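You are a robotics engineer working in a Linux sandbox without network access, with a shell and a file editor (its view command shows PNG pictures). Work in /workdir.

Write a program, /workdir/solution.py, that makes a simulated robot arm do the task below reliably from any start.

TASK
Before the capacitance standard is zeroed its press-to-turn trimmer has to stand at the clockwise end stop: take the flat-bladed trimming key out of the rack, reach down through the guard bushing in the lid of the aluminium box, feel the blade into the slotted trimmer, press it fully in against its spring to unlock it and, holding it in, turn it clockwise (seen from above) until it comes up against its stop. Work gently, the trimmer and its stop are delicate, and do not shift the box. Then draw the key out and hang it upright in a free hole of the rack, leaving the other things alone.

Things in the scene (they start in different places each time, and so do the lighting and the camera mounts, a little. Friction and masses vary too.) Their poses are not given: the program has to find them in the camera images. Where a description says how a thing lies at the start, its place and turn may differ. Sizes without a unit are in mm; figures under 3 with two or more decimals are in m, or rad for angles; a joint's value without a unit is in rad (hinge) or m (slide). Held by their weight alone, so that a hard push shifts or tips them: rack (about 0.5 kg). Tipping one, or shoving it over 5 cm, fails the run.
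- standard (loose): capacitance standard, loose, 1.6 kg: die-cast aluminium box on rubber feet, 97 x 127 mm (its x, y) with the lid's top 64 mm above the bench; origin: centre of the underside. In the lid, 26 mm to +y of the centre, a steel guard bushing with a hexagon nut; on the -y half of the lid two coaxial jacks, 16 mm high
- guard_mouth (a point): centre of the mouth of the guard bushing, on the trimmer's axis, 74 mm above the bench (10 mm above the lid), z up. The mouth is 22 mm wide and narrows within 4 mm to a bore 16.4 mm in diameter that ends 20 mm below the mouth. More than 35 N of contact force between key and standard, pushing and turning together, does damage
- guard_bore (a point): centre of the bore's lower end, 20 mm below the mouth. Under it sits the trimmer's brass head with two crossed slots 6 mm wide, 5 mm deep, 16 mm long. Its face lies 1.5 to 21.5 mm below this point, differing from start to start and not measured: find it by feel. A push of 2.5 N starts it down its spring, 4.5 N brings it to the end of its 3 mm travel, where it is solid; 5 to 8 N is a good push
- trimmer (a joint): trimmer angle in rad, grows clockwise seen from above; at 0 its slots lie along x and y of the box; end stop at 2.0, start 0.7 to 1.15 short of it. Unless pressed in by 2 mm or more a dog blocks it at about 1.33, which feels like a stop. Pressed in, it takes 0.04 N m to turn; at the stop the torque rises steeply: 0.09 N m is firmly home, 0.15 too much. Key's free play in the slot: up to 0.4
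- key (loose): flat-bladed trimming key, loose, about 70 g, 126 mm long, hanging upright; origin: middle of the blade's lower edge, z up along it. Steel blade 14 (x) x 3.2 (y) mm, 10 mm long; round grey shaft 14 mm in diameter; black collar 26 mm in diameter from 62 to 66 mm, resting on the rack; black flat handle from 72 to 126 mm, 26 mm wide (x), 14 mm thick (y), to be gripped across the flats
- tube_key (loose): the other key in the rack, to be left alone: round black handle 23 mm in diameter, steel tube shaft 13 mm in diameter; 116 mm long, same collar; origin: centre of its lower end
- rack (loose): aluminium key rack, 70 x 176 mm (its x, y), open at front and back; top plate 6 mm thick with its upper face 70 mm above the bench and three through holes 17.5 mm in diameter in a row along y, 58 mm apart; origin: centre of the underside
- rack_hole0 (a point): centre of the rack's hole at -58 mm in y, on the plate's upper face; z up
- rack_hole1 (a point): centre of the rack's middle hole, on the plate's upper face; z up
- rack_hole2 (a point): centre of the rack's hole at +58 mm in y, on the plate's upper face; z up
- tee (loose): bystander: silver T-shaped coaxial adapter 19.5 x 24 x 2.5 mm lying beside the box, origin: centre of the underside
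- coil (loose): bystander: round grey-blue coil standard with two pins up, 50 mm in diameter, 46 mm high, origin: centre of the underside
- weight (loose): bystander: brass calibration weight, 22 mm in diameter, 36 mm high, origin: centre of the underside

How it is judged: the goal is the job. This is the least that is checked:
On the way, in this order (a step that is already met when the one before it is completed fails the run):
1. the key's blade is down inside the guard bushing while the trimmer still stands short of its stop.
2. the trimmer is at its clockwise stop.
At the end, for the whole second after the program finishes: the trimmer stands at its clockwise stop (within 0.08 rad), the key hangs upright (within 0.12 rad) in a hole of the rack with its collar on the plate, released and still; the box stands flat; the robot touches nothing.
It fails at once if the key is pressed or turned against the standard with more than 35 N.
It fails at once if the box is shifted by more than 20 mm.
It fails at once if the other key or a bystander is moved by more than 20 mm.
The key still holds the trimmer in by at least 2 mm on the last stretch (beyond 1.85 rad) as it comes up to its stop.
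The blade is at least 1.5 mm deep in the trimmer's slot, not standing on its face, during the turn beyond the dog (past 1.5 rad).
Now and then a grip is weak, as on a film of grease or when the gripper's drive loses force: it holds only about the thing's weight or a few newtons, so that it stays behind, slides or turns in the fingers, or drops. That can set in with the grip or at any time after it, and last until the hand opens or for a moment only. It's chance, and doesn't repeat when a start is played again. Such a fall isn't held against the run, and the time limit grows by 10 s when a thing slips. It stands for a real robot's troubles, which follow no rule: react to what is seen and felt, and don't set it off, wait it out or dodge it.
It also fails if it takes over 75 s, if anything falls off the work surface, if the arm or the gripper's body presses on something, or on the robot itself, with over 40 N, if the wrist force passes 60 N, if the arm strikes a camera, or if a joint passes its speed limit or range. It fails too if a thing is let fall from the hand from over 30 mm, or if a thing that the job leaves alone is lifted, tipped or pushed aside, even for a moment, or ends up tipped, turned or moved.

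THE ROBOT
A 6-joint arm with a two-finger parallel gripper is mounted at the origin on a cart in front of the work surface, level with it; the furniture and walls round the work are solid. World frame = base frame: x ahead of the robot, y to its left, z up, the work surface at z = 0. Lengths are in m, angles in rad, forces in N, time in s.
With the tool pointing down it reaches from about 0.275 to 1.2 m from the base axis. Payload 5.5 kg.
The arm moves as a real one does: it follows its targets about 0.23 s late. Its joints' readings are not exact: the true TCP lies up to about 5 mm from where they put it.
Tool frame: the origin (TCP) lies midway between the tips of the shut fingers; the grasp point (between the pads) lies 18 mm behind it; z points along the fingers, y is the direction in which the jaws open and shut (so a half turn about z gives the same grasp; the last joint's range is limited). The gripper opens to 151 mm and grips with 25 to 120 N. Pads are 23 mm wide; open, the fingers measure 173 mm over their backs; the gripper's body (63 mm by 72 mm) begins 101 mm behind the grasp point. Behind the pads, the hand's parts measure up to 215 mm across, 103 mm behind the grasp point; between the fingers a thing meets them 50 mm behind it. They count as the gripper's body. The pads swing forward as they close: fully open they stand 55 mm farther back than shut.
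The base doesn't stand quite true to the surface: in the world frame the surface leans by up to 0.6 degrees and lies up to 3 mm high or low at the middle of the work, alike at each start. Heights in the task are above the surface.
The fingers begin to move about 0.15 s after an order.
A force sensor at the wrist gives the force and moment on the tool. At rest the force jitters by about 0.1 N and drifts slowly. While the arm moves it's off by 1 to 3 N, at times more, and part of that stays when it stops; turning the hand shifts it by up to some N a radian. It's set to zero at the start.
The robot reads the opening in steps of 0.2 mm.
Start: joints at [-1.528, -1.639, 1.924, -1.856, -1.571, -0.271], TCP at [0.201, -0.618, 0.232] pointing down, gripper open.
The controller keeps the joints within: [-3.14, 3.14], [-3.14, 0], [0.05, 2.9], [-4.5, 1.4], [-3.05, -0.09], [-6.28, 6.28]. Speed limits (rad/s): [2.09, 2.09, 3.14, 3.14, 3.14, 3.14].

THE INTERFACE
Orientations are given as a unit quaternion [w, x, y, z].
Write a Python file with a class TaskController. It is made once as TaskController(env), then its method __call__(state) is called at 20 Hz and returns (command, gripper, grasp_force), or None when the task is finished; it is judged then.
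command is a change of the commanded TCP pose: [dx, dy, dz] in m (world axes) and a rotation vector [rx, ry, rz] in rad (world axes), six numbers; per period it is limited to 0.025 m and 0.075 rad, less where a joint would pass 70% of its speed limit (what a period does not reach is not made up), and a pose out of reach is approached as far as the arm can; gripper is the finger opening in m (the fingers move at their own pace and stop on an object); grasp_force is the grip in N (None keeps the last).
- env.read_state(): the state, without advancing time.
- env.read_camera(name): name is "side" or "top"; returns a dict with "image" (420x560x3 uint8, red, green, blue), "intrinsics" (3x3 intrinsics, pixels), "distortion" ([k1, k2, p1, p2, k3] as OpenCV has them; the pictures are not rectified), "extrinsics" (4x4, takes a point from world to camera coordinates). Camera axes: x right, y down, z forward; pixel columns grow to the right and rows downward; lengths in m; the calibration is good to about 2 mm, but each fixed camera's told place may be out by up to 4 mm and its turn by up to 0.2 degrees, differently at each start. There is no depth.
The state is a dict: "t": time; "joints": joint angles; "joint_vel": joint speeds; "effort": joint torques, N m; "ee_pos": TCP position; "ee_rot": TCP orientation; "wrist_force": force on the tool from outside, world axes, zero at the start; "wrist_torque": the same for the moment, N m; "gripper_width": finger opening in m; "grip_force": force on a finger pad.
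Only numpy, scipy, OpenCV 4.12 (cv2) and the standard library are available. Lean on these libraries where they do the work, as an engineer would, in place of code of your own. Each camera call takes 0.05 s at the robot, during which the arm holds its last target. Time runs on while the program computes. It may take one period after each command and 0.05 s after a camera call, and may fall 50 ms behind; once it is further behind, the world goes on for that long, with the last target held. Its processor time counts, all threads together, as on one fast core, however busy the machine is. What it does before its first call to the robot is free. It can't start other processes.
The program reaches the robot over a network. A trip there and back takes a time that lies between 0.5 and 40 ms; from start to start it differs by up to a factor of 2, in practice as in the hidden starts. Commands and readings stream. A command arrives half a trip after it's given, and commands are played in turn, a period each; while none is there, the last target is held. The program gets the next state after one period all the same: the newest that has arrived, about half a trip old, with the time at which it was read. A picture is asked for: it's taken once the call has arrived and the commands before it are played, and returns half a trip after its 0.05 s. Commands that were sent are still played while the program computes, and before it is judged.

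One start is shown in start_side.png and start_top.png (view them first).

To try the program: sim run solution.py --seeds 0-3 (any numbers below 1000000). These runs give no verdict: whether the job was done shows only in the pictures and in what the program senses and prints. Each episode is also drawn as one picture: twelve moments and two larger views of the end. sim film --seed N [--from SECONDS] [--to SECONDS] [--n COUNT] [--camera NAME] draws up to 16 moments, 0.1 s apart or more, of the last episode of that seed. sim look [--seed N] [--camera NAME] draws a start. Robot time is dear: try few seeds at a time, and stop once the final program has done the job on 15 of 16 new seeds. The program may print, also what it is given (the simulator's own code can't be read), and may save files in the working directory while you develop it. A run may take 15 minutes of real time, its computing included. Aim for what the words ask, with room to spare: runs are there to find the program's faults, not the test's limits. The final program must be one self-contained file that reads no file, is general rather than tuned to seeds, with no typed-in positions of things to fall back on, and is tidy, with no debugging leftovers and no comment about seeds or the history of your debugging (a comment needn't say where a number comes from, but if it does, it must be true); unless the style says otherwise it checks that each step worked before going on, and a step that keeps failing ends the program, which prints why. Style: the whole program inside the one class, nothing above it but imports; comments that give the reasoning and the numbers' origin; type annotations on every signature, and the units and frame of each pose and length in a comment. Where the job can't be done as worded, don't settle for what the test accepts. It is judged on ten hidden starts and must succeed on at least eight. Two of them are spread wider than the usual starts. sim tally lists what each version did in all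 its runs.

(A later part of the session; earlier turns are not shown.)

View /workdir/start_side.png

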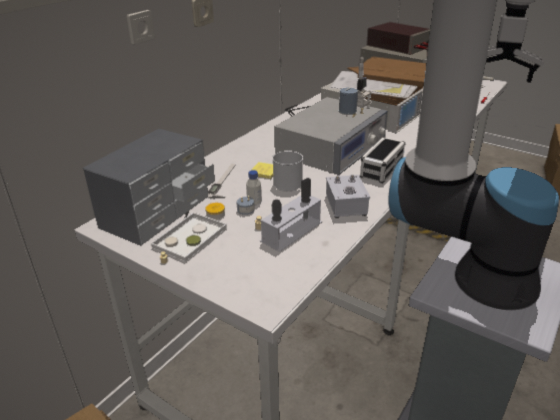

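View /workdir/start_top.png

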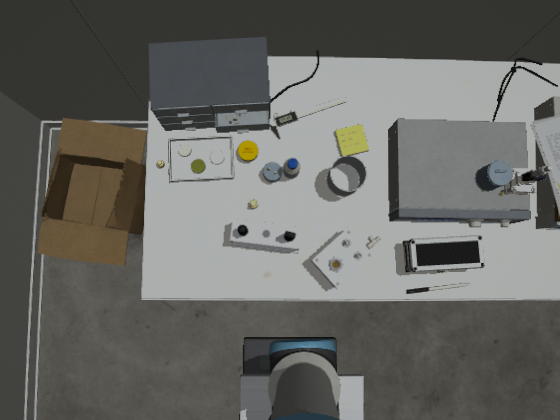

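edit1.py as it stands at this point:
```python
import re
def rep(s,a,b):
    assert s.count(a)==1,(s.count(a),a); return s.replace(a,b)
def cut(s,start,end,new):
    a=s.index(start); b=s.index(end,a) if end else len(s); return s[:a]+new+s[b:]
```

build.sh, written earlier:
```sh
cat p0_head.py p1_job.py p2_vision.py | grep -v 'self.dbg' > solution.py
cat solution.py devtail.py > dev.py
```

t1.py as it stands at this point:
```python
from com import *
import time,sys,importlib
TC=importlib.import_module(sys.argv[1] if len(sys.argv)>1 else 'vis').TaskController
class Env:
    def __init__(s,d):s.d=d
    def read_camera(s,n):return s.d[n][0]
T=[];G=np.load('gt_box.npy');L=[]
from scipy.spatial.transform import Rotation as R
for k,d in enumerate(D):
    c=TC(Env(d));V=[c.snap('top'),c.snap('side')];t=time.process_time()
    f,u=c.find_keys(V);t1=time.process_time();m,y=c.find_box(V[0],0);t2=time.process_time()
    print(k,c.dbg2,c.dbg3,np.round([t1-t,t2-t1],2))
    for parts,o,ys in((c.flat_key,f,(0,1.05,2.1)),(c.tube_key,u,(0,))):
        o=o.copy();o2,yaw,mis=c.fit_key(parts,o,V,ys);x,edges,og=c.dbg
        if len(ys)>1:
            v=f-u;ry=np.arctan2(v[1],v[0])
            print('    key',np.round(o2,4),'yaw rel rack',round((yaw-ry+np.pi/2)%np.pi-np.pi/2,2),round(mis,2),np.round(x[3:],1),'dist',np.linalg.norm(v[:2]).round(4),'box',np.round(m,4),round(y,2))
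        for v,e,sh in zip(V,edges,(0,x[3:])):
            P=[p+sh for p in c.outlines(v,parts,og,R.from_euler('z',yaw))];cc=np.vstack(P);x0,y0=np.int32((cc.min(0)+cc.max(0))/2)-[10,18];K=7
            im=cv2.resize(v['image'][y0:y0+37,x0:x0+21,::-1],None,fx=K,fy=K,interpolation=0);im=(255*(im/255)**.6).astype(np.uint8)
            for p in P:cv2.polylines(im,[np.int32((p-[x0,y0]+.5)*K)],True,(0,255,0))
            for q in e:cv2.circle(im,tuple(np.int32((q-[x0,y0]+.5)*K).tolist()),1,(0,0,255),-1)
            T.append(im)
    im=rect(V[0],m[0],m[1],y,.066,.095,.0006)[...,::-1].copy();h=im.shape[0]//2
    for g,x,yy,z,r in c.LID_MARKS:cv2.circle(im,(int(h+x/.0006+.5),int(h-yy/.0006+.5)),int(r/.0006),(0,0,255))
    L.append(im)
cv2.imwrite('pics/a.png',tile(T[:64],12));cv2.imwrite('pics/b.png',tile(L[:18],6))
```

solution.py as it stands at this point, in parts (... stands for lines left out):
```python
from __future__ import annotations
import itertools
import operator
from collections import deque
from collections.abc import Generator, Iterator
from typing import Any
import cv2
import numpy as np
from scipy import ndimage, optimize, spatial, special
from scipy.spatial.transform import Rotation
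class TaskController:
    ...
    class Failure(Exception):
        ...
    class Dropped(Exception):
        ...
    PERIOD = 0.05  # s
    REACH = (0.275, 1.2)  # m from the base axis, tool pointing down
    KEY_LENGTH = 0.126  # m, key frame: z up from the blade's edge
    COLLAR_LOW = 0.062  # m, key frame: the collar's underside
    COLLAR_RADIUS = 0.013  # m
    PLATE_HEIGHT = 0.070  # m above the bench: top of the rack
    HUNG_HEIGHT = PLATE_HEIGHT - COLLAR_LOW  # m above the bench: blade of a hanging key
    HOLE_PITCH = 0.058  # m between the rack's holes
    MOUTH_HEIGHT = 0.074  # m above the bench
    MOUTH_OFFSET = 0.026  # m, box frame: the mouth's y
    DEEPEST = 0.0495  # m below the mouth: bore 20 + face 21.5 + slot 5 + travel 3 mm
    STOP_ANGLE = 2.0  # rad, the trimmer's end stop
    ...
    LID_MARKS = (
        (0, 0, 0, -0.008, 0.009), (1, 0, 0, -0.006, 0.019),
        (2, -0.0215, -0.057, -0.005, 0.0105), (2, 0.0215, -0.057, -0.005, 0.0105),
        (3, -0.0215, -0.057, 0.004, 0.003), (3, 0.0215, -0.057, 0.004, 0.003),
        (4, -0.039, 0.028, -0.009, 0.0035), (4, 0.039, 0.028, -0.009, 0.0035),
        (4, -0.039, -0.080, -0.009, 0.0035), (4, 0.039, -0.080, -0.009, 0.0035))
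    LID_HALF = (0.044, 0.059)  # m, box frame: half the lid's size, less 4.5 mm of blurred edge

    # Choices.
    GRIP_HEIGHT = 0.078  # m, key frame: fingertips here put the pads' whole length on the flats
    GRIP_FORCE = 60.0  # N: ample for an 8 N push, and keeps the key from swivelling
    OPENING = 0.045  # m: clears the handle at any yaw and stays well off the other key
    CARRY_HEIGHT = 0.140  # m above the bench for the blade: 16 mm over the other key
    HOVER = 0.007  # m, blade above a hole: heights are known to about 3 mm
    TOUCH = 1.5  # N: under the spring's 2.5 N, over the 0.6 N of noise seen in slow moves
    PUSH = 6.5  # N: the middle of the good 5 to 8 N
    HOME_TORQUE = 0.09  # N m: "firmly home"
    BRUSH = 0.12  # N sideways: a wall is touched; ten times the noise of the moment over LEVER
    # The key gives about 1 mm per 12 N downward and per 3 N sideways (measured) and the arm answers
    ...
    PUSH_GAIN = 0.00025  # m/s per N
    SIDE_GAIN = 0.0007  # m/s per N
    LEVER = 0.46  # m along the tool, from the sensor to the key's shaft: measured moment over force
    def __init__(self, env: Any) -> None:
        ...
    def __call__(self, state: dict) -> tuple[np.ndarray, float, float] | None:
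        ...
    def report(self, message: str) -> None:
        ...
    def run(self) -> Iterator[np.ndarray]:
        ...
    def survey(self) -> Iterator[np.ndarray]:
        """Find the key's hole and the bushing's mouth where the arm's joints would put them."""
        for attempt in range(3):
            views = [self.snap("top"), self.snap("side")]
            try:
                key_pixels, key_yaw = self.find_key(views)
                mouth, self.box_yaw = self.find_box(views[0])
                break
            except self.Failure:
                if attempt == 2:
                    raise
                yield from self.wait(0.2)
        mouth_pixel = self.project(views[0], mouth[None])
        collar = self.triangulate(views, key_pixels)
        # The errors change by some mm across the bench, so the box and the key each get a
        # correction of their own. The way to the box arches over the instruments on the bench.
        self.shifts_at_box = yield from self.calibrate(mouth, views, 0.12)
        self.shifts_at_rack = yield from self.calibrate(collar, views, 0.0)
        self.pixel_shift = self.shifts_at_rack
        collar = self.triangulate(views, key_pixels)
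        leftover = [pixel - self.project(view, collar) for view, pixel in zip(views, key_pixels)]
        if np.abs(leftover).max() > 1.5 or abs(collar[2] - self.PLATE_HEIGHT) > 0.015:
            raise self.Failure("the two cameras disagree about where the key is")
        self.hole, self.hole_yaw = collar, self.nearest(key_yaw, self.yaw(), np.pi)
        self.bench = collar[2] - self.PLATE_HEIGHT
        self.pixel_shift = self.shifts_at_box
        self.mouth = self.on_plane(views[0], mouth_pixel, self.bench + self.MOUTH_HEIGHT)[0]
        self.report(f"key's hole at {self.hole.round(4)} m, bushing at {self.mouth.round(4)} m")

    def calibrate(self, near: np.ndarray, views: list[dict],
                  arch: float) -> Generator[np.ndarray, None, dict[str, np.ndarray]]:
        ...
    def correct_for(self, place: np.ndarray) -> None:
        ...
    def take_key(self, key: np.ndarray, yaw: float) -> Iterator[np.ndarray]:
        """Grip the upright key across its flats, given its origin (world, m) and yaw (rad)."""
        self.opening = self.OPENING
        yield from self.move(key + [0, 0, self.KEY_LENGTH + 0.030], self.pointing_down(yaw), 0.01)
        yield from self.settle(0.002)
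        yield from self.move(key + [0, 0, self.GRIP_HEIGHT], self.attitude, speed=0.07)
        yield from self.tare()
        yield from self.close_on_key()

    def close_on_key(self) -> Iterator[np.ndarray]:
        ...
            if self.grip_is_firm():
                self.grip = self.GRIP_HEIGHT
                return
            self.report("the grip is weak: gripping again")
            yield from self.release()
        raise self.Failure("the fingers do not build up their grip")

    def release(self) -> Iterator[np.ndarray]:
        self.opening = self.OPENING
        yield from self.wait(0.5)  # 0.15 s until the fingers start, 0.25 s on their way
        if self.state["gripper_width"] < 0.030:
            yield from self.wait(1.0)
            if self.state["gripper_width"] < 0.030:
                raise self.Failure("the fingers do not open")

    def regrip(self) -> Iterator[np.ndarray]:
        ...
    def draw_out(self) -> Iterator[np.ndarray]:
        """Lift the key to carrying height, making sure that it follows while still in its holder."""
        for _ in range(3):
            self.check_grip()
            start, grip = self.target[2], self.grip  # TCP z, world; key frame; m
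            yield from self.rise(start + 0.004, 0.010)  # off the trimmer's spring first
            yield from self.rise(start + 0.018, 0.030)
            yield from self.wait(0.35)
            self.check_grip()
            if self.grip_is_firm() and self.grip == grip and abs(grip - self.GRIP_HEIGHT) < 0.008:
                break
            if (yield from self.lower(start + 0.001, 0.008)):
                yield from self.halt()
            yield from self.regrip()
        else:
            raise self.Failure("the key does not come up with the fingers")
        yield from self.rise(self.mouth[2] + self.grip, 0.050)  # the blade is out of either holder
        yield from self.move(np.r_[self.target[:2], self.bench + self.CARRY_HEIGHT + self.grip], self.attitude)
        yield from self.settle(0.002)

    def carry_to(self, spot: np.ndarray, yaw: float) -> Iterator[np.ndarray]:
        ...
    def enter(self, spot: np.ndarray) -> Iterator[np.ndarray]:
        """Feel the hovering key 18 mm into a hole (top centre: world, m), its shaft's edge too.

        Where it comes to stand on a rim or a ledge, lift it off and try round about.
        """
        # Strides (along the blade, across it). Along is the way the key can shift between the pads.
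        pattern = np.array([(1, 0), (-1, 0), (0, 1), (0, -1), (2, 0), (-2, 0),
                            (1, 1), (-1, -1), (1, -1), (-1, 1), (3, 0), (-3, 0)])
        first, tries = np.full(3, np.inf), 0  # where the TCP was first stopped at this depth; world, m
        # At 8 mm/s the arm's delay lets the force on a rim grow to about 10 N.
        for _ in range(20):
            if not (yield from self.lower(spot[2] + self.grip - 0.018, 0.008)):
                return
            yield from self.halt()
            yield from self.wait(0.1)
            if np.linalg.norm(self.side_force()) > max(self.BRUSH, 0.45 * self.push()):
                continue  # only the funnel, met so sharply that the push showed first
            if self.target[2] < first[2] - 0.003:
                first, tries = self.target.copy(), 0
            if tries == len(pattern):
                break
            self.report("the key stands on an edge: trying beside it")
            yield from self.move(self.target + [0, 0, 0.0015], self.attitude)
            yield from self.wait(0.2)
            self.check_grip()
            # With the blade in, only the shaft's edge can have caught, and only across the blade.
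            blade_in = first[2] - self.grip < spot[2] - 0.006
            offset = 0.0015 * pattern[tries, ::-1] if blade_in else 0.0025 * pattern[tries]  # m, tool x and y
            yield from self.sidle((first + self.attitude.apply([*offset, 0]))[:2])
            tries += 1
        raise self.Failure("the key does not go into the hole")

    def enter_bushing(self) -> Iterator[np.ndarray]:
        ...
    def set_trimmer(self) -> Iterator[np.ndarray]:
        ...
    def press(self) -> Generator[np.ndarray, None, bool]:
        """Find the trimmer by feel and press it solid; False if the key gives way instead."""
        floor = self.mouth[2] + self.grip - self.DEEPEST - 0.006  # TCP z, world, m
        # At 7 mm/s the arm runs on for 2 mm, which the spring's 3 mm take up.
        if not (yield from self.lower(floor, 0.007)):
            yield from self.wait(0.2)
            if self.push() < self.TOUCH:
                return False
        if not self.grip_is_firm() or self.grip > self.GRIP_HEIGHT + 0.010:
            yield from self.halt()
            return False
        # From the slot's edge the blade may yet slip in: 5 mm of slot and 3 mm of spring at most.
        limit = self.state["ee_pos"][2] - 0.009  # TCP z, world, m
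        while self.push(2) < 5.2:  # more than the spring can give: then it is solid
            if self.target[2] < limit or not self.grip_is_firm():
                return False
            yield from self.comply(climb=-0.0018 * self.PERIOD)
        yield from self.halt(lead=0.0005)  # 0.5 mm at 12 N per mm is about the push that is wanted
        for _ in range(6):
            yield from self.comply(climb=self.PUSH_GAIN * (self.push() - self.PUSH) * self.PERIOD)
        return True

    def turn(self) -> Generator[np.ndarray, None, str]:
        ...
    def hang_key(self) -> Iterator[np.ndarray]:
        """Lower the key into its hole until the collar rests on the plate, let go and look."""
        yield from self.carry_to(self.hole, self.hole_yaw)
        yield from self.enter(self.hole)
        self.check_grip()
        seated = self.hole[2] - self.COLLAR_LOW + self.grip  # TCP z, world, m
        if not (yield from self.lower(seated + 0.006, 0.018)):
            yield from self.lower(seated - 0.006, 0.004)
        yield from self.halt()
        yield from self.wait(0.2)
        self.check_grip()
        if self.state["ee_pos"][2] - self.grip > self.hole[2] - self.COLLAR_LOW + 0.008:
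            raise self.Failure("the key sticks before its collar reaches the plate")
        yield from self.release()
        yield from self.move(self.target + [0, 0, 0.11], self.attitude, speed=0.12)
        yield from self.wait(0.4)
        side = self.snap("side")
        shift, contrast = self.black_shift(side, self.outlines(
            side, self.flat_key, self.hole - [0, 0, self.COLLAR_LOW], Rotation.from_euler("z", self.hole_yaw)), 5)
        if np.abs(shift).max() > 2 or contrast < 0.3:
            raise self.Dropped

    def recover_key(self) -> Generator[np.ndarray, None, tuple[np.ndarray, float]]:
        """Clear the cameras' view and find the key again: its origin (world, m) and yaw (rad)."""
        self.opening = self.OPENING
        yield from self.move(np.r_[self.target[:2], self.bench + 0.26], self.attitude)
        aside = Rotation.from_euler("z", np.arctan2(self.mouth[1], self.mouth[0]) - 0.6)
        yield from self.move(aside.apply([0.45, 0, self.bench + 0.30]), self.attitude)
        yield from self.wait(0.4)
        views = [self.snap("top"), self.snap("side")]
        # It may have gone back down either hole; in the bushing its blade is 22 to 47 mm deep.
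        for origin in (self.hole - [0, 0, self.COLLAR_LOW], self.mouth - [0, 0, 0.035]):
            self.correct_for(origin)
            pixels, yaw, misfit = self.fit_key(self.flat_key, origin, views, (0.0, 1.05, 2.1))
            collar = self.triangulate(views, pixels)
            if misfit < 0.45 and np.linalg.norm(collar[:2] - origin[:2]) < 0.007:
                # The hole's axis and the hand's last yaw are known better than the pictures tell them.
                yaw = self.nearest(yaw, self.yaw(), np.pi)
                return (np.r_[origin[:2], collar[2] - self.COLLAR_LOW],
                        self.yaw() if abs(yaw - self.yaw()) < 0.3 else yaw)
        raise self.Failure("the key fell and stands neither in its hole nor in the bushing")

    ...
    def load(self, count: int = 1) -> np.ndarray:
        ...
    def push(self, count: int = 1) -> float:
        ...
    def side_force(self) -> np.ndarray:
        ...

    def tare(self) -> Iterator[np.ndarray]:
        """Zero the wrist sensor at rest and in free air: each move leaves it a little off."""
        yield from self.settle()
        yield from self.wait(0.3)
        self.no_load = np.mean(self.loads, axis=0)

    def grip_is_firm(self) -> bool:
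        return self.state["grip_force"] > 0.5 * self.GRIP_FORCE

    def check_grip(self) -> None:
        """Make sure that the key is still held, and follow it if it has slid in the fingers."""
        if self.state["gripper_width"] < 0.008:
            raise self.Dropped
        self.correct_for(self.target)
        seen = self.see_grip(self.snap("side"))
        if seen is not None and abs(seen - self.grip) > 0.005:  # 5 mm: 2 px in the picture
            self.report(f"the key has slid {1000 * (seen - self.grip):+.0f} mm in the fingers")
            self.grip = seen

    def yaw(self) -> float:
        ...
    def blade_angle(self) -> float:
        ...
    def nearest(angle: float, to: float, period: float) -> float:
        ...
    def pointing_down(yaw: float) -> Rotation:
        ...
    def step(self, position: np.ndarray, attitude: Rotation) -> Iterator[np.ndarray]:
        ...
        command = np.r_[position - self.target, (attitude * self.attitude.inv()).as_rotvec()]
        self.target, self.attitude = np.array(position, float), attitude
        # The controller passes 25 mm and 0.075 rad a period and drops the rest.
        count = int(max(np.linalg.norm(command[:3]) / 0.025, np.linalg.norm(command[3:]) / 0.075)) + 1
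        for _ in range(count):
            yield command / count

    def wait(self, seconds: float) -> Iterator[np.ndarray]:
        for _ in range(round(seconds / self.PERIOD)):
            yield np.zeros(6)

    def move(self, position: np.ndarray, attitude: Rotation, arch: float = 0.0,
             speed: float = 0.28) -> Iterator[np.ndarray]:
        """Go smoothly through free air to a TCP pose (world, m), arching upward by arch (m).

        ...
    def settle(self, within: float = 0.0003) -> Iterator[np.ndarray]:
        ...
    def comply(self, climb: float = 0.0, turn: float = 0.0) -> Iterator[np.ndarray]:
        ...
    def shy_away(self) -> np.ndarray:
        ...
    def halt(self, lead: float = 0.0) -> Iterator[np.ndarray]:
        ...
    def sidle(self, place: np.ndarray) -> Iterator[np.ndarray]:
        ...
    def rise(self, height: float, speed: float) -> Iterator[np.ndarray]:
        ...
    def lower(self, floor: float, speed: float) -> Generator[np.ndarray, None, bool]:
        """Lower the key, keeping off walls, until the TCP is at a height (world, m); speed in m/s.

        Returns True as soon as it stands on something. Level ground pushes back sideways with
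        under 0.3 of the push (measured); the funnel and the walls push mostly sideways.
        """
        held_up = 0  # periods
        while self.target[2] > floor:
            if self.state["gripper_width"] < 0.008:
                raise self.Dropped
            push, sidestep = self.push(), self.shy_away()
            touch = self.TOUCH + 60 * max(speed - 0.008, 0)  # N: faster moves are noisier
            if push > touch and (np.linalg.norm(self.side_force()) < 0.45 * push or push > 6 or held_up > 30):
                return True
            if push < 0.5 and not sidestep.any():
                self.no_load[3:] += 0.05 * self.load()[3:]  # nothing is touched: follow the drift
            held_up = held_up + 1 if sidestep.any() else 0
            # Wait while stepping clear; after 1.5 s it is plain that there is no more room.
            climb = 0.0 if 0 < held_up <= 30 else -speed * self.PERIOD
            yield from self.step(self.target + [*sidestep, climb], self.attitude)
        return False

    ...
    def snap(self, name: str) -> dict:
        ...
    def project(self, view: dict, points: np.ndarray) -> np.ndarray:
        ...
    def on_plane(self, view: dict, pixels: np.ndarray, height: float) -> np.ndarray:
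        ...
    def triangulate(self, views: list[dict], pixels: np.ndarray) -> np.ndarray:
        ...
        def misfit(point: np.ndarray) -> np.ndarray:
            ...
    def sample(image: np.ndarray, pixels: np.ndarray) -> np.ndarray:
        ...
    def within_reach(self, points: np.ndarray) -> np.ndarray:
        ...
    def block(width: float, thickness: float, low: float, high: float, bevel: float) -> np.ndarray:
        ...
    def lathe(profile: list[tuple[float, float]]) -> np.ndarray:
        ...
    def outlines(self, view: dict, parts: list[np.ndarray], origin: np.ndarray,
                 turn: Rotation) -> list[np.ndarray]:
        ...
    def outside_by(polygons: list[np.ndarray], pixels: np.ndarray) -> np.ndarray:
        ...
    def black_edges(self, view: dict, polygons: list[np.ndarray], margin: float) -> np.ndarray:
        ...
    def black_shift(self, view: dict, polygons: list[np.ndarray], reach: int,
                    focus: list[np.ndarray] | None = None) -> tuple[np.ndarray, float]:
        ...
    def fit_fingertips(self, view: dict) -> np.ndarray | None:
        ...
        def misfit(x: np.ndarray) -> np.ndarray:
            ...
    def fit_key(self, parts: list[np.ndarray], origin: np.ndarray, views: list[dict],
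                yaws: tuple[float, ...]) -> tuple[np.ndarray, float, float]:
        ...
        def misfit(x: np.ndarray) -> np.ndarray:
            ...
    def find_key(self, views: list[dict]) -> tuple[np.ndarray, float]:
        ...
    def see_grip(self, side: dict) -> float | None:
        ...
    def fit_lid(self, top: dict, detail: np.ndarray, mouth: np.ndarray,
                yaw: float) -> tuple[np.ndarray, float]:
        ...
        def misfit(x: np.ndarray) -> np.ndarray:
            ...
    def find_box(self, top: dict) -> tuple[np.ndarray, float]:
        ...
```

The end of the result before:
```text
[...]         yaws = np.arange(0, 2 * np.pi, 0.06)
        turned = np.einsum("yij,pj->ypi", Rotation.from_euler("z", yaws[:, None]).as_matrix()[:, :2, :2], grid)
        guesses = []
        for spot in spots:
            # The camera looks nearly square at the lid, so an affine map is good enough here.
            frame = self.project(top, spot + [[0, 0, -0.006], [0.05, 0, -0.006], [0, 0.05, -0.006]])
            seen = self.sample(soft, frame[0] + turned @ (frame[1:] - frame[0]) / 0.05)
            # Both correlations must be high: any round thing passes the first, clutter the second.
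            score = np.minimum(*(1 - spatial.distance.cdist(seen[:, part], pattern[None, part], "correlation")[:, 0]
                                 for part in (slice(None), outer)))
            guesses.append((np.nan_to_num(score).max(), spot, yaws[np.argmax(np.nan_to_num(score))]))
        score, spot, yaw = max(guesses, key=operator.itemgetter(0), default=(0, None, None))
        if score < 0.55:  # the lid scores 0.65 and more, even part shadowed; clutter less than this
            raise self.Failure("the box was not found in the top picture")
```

```bash
cd /workdir; python3 - <<'E'
from edit1 import *
s=open('p1_job.py').read()
s=rep(s,'"""Feel the hovering key 18 mm into a hole (top centre: world, m), its shaft\'s edge too.\n\n        Where it comes','"""Feel the hovering key into a hole (top centre: world, m), its shaft\'s edge too.\n\n        Where it comes')
s=rep(s,'''        # At 8 mm/s the arm's delay lets the force on a rim grow to about 10 N.
        for _ in range(20):
            if not (yield from self.lower(spot[2] + self.grip - 0.018, 0.008)):''','''        # At 8 mm/s the arm's delay lets the force on a rim grow to about 10 N, and the blade trails
        # its target by 2 mm. It ends 17 mm deep: the shaft's edge is past the funnel from 14 mm
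        # on, and the trimmer is never met before 21.5 mm.
        for _ in range(20):
            if not (yield from self.lower(spot[2] + self.grip - 0.019, 0.008)):''')
s=rep(s,"        if np.abs(leftover).max() > 1.5 or","        # 2.5 px is about 5 mm, the most that the closing hand can give way to; 15 mm is no bench's height.\n        if np.abs(leftover).max() > 2.5 or")
s=rep(s,"# 2.5 px is about 5 mm, the most that the closing hand can give way to; 15 mm is no bench's height.","# Both limits (2.5 px, about 5 mm; 15 mm in height) lie well beyond what a sound fit leaves.")
s=rep(s,'''    def release(self) -> Iterator[np.ndarray]:
''','''    def release(self) -> Iterator[np.ndarray]:
        """Open the fingers, and see that they are at least 0.030 m apart: clear of the handle."""
''')
s=rep(s,'''    def grip_is_firm(self) -> bool:
''','''    def grip_is_firm(self) -> bool:
        """Whether the drive keeps up its force. Grease does not show here, only as sliding."""
''')
s=rep(s,'''    def wait(self, seconds: float) -> Iterator[np.ndarray]:
''','''    def wait(self, seconds: float) -> Iterator[np.ndarray]:
        """Hold the present target."""
''')
s=rep(s,"        aside = Rotation.from_euler","        # Parked 0.6 rad beyond the box, 0.45 m out and 0.30 m up, the arm hides neither hole.\n        aside = Rotation.from_euler")
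s=rep(s,"self.target + [0, 0, 0.11], self.attitude, speed=0.12)","self.target + [0, 0, 0.11], self.attitude, speed=0.12)  # m: clear of the key")
s=rep(s,"        if not (yield from self.lower(seated + 0.006, 0.018)):","        # Briskly down the hole, then slowly through the 6 mm either side of where it should seat.\n        if not (yield from self.lower(seated + 0.006, 0.018)):")
s=rep(s,"yield from self.rise(start + 0.018, 0.030)","yield from self.rise(start + 0.018, 0.030)  # enough to see, while the blade is still in")
s=rep(s,"self.DEEPEST - 0.006  # TCP z, world, m","self.DEEPEST - 0.006  # TCP z, world, m; 6 mm for height errors")
s=rep(s,"        yield from self.move(key + [0, 0, self.KEY_LENGTH + 0.030]","        # First to 30 mm above the handle, then straight down round it.\n        yield from self.move(key + [0, 0, self.KEY_LENGTH + 0.030]")
s=rep(s,'''        if self.state["gripper_width"] < 0.008:
            raise self.Dropped
        self.correct_for''','''        if self.state["gripper_width"] < self.EMPTY:
            raise self.Dropped
        self.correct_for''')
s=rep(s,'["gripper_width"] < 0.008:','["gripper_width"] < self.EMPTY:')
open('p1_job.py','w').write(s)
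s=open('p0_head.py').read()
s=rep(s,"    CARRY_HEIGHT =","    EMPTY = 0.008  # m: a narrower opening holds nothing; on the 14 mm handle it reads 12 mm\n    CARRY_HEIGHT =")
open('p0_head.py','w').write(s)
E
sh build.sh; awk 'length>120{print FNR": "length}' solution.py; grep -n -i 'dbg\|seed\|pickle\|open(' solution.py; sim run solution.py --seeds 200-203; sim run solution.py --seeds 204-207
```

```text
seed 200: ran (53.45 s, 0.48 s of it while the program computed)
  peaks (forces smoothed over 0.04 s; joint_speed as a share of its limit): {'wrist_N': 7.3, 'joint_speed': 0.5}
  printed:
    [  6.1 s] key's hole at [0.4555 0.3737 0.0694] m, bushing at [0.5637 0.05   0.0734] m
    [ 36.8 s] the trimmer is home, with the blade at 2.33 rad
    [ 52.1 s] done: the trimmer is at its stop and the key hangs in the rack
seed 201: ran (51.01 s, 0.51 s of it while the program computed)
  peaks (forces smoothed over 0.04 s; joint_speed as a share of its limit): {'wrist_N': 6.74, 'joint_speed': 0.43}
  printed:
    [  5.2 s] key's hole at [0.5088 0.1387 0.068 ] m, bushing at [ 0.5047 -0.1053  0.072 ] m
    [ 34.5 s] the trimmer is home, with the blade at 2.33 rad
    [ 49.6 s] done: the trimmer is at its stop and the key hangs in the rack
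seed 202: ran (52.0 s, 0.48 s of it while the program computed)
  peaks (forces smoothed over 0.04 s; joint_speed as a share of its limit): {'wrist_N': 6.91, 'joint_speed': 0.57}
  printed:
    [  5.5 s] key's hole at [0.4928 0.1886 0.0672] m, bushing at [ 0.434  -0.0368  0.0712] m
    [ 35.6 s] the trimmer is home, with the blade at 2.35 rad
    [ 50.6 s] done: the trimmer is at its stop and the key hangs in the rack
seed 203: ran (50.04 s, 0.28 s of it while the program computed)
  peaks (forces smoothed over 0.04 s; joint_speed as a share of its limit): {'wrist_N': 7.28, 'joint_speed': 0.42}
  printed:
    [  5.3 s] key's hole at [0.5285 0.1716 0.0675] m, bushing at [ 0.523  -0.0426  0.0715] m
    [ 33.8 s] the trimmer is home, with the blade at 2.33 rad
    [ 48.7 s] done: the trimmer is at its stop and the key hangs in the rack
seed 200 drawn, picture: /workdir/pics/film_69_200.png
seed 201 drawn, picture: /workdir/pics/film_69_201.png
seed 202 drawn, picture: /workdir/pics/film_69_202.png
seed 203 drawn, picture: /workdir/pics/film_69_203.png
4 run
seed 204: ran (48.01 s, 0.42 s of it while the program computed)
  peaks (forces smoothed over 0.04 s; joint_speed as a share of its limit): {'wrist_N': 7.07, 'joint_speed': 0.47}
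  printed:
    [  5.8 s] key's hole at [0.4736 0.2463 0.0692] m, bushing at [0.5655 0.0392 0.0732] m
    [ 31.8 s] the trimmer is home, with the blade at 2.33 rad
    [ 46.6 s] done: the trimmer is at its stop and the key hangs in the rack
seed 205: ran (48.46 s, 0.46 s of it while the program computed)
  peaks (forces smoothed over 0.04 s; joint_speed as a share of its limit): {'wrist_N': 6.63, 'joint_speed': 0.5}
  printed:
    [  5.0 s] key's hole at [0.5123 0.0425 0.0689] m, bushing at [ 0.4829 -0.1396  0.0729] m
    [ 32.1 s] the trimmer is home, with the blade at 2.34 rad
    [ 47.1 s] done: the trimmer is at its stop and the key hangs in the rack
seed 206: ran (50.89 s, 0.59 s of it while the program computed)
  peaks (forces smoothed over 0.04 s; joint_speed as a share of its limit): {'wrist_N': 6.74, 'joint_speed': 0.35}
  printed:
    [  5.4 s] key's hole at [0.533  0.0683 0.0686] m, bushing at [ 0.5224 -0.1149  0.0726] m
    [ 34.3 s] the trimmer is home, with the blade at 2.36 rad
    [ 49.5 s] done: the trimmer is at its stop and the key hangs in the rack
seed 207: ran (52.07 s, 0.77 s of it while the program computed)
  peaks (forces smoothed over 0.04 s; joint_speed as a share of its limit): {'wrist_N': 8.32, 'joint_speed': 0.48}
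  printed:
    [  5.7 s] key's hole at [0.4691 0.1549 0.0694] m, bushing at [ 0.5205 -0.0654  0.0734] m
    [ 35.4 s] the trimmer is home, with the blade at 2.39 rad
    [ 50.7 s] done: the trimmer is at its stop and the key hangs in the rack
seed 204 drawn, picture: /workdir/pics/film_73_204.png
seed 205 drawn, picture: /workdir/pics/film_73_205.png
seed 206 drawn, picture: /workdir/pics/film_73_206.png
seed 207 drawn, picture: /workdir/pics/film_73_207.png
4 run
```

```bash
cd /workdir; sim run solution.py --seeds 208-211; sim run solution.py --seeds 212-215; sim tally
```

```text
seed 208: ran (52.74 s, 0.61 s of it while the program computed)
  peaks (forces smoothed over 0.04 s; joint_speed as a share of its limit): {'wrist_N': 6.92, 'joint_speed': 0.49}
  printed:
    [  6.0 s] key's hole at [0.469  0.2745 0.0686] m, bushing at [ 0.5308 -0.0603  0.0726] m
    [ 36.2 s] the trimmer is home, with the blade at 2.33 rad
    [ 51.4 s] done: the trimmer is at its stop and the key hangs in the rack
seed 209: ran (51.14 s, 0.47 s of it while the program computed)
  peaks (forces smoothed over 0.04 s; joint_speed as a share of its limit): {'wrist_N': 7.3, 'joint_speed': 0.44}
  printed:
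    [  5.8 s] key's hole at [0.4171 0.3545 0.0688] m, bushing at [ 0.4475 -0.062   0.0728] m
    [ 34.5 s] the trimmer is home, with the blade at 2.34 rad
    [ 49.8 s] done: the trimmer is at its stop and the key hangs in the rack
seed 210: ran (49.51 s, 0.58 s of it while the program computed)
  peaks (forces smoothed over 0.04 s; joint_speed as a share of its limit): {'wrist_N': 6.95, 'joint_speed': 0.46}
  printed:
    [  5.6 s] key's hole at [0.518  0.2042 0.0685] m, bushing at [ 0.4557 -0.1143  0.0725] m
    [ 32.9 s] the trimmer is home, with the blade at 2.35 rad
    [ 48.1 s] done: the trimmer is at its stop and the key hangs in the rack
seed 211: ran (46.93 s, 0.62 s of it while the program computed)
  peaks (forces smoothed over 0.04 s; joint_speed as a share of its limit): {'wrist_N': 6.98, 'joint_speed': 0.52}
  printed:
    [  5.8 s] key's hole at [0.4221 0.2283 0.0704] m, bushing at [0.4469 0.0296 0.0744] m
    [ 30.7 s] the trimmer is home, with the blade at 2.35 rad
    [ 45.6 s] done: the trimmer is at its stop and the key hangs in the rack
seed 208 drawn, picture: /workdir/pics/film_77_208.png
seed 209 drawn, picture: /workdir/pics/film_77_209.png
seed 210 drawn, picture: /workdir/pics/film_77_210.png
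seed 211 drawn, picture: /workdir/pics/film_77_211.png
4 run
seed 212: ran (47.52 s, 0.23 s of it while the program computed)
  peaks (forces smoothed over 0.04 s; joint_speed as a share of its limit): {'wrist_N': 6.51, 'joint_speed': 0.52}
  printed:
    [  5.7 s] key's hole at [0.433  0.2285 0.0694] m, bushing at [ 0.5788 -0.0163  0.0734] m
    [ 31.1 s] the trimmer is home, with the blade at 2.33 rad
    [ 46.1 s] done: the trimmer is at its stop and the key hangs in the rack
seed 213: ran (50.49 s, 0.44 s of it while the program computed)
  peaks (forces smoothed over 0.04 s; joint_speed as a share of its limit): {'wrist_N': 7.1, 'joint_speed': 0.37}
  printed:
    [  5.1 s] key's hole at [0.5337 0.0838 0.0681] m, bushing at [ 0.4851 -0.1115  0.0721] m
    [ 34.0 s] the trimmer is home, with the blade at 2.36 rad
    [ 49.1 s] done: the trimmer is at its stop and the key hangs in the rack
seed 214: ran (50.38 s, 0.49 s of it while the program computed)
  peaks (forces smoothed over 0.04 s; joint_speed as a share of its limit): {'wrist_N': 6.92, 'joint_speed': 0.47}
  printed:
    [  5.7 s] key's hole at [0.4611 0.1732 0.0687] m, bushing at [0.4481 0.0107 0.0727] m
    [ 34.5 s] the trimmer is home, with the blade at 2.34 rad
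    [ 49.0 s] done: the trimmer is at its stop and the key hangs in the rack
seed 215: ran (51.68 s, 0.35 s of it while the program computed)
  peaks (forces smoothed over 0.04 s; joint_speed as a share of its limit): {'wrist_N': 7.43, 'joint_speed': 0.48}
  printed:
    [  5.7 s] key's hole at [0.42   0.3178 0.0689] m, bushing at [ 0.4289 -0.0475  0.0729] m
    [ 35.0 s] the trimmer is home, with the blade at 2.34 rad
    [ 50.3 s] done: the trimmer is at its stop and the key hangs in the rack
seed 212 drawn, picture: /workdir/pics/film_81_212.png
seed 213 drawn, picture: /workdir/pics/film_81_213.png
seed 214 drawn, picture: /workdir/pics/film_81_214.png
seed 215 drawn, picture: /workdir/pics/film_81_215.png
4 run
versions 1-7: 51 runs
version 8, dev.py: 4 runs, on seeds 7-10; peak wrist force 7 N, highest fall 0 mm, largest shift of a thing to be left alone 0 mm
version 9, f_A.py: 1 runs, on seeds 11; peak wrist force 7 N, highest fall 0 mm, largest shift of a thing to be left alone 0 mm
version 10, f_B.py: 1 runs, on seeds 12; peak wrist force 7 N, highest fall 0 mm, largest shift of a thing to be left alone 0 mm
version 11, f_C.py: 1 runs, on seeds 13; peak wrist force 7 N, highest fall 0 mm, largest shift of a thing to be left alone 0 mm
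version 12, f_D.py: 1 runs, on seeds 14; peak wrist force 7 N, highest fall 13 mm, largest shift of a thing to be left alone 0 mm
version 13, f_E.py: 1 runs, on seeds 15; peak wrist force 7 N, highest fall 0 mm, largest shift of a thing to be left alone 0 mm
version 14, f_F.py: 1 runs, on seeds 16; peak wrist force 7 N, highest fall 0 mm, largest shift of a thing to be left alone 0 mm
version 15, f_G.py: 1 runs, on seeds 17; peak wrist force 8 N, highest fall 0 mm, largest shift of a thing to be left alone 0 mm
version 16, f_H.py: 1 runs, on seeds 18; peak wrist force 8 N, highest fall 0 mm, largest shift of a thing to be left alone 0 mm
version 17, f_F.py: 1 runs, on seeds 19; peak wrist force 6 N, highest fall 39 mm, largest shift of a thing to be left alone 0 mm
version 18, f_G.py: 1 runs, on seeds 20; peak wrist force 8 N, highest fall 0 mm, largest shift of a thing to be left alone 0 mm
version 19, solution.py as it stands: 16 runs, on seeds 200-215; peak wrist force 8 N, highest fall 0 mm, largest shift of a thing to be left alone 0 mm
```

```bash
cd /workdir; python3 - <<'E'
import cv2,glob,numpy as np
T=[]
for s in range(200,216):
    im=cv2.imread(glob.glob(f'pics/film_*_{s}.png')[0]);T.append(cv2.resize(im[835:985,830:1030],None,fx=2.2,fy=2.2,interpolation=cv2.INTER_CUBIC))
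cv2.imwrite('pics/a.png',np.vstack([np.hstack(T[i:i+4]) for i in range(0,16,4)]))
import ast
t=ast.parse(open('solution.py').read())
print([type(n).__name__ for n in t.body][-3:],[f.name for f in ast.walk(t) if isinstance(f,ast.FunctionDef) and (f.returns is None or any(a.annotation is None and a.arg!='self' for a in f.args.args))],sum(isinstance(f,ast.Lambda) for f in ast.walk(t)))
E
mkdir -p dev_files; mv f_*.py a[0-9].py t[0-9].py exp*.py view*.py p[012]_*.py part_vision.py head_v.py vis.py dev.py devtail.py faulttail.py after.py edit1.py com.py plot.py probe.py build.sh gt_box.npy ?.txt data exp dev_files/; rm -rf __pycache__; ls
```

View /workdir/pics/a.png

```text
['ImportFrom', 'ImportFrom', 'ClassDef'] [] 0
dev_files
pics
solution.py
start_side.png
start_top.png
```

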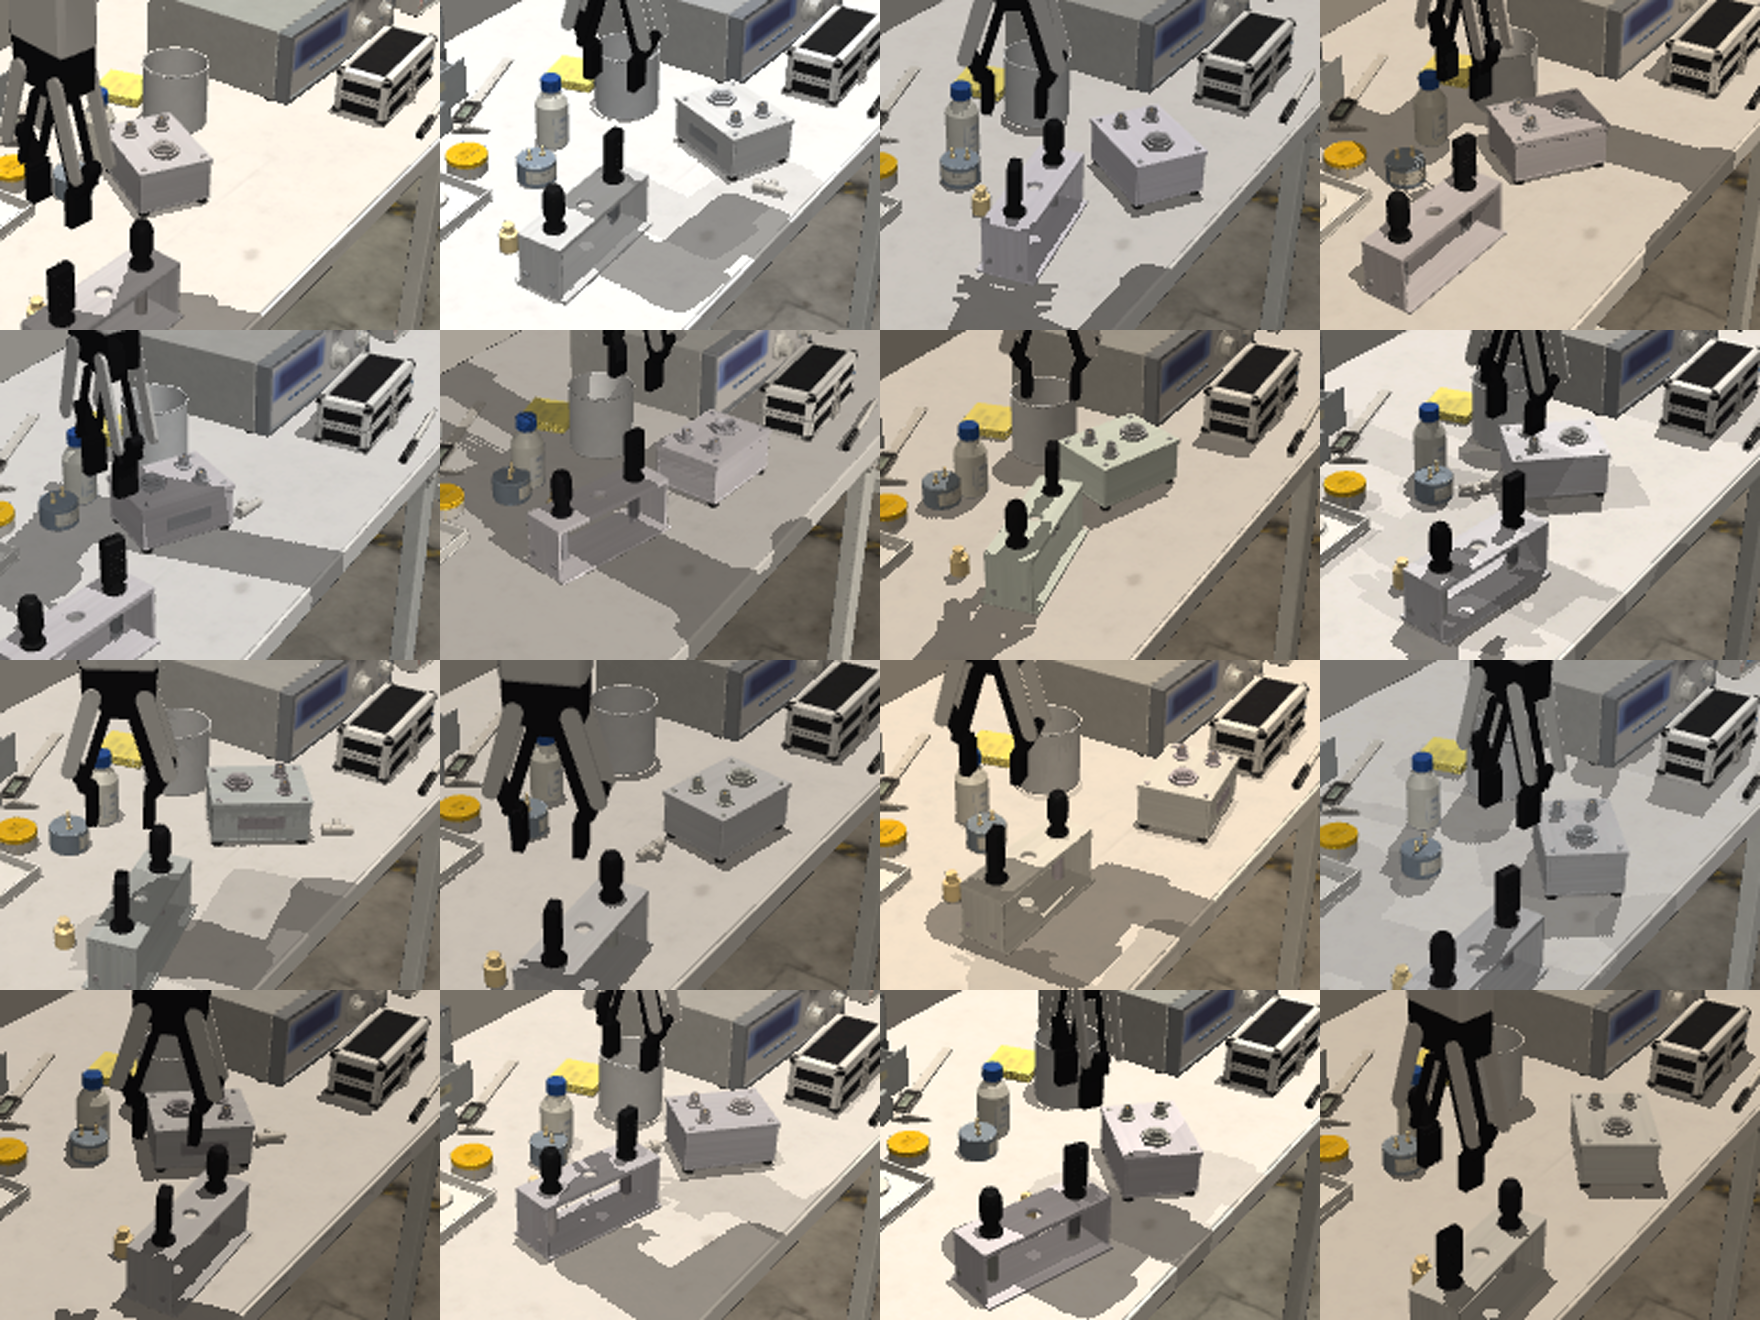

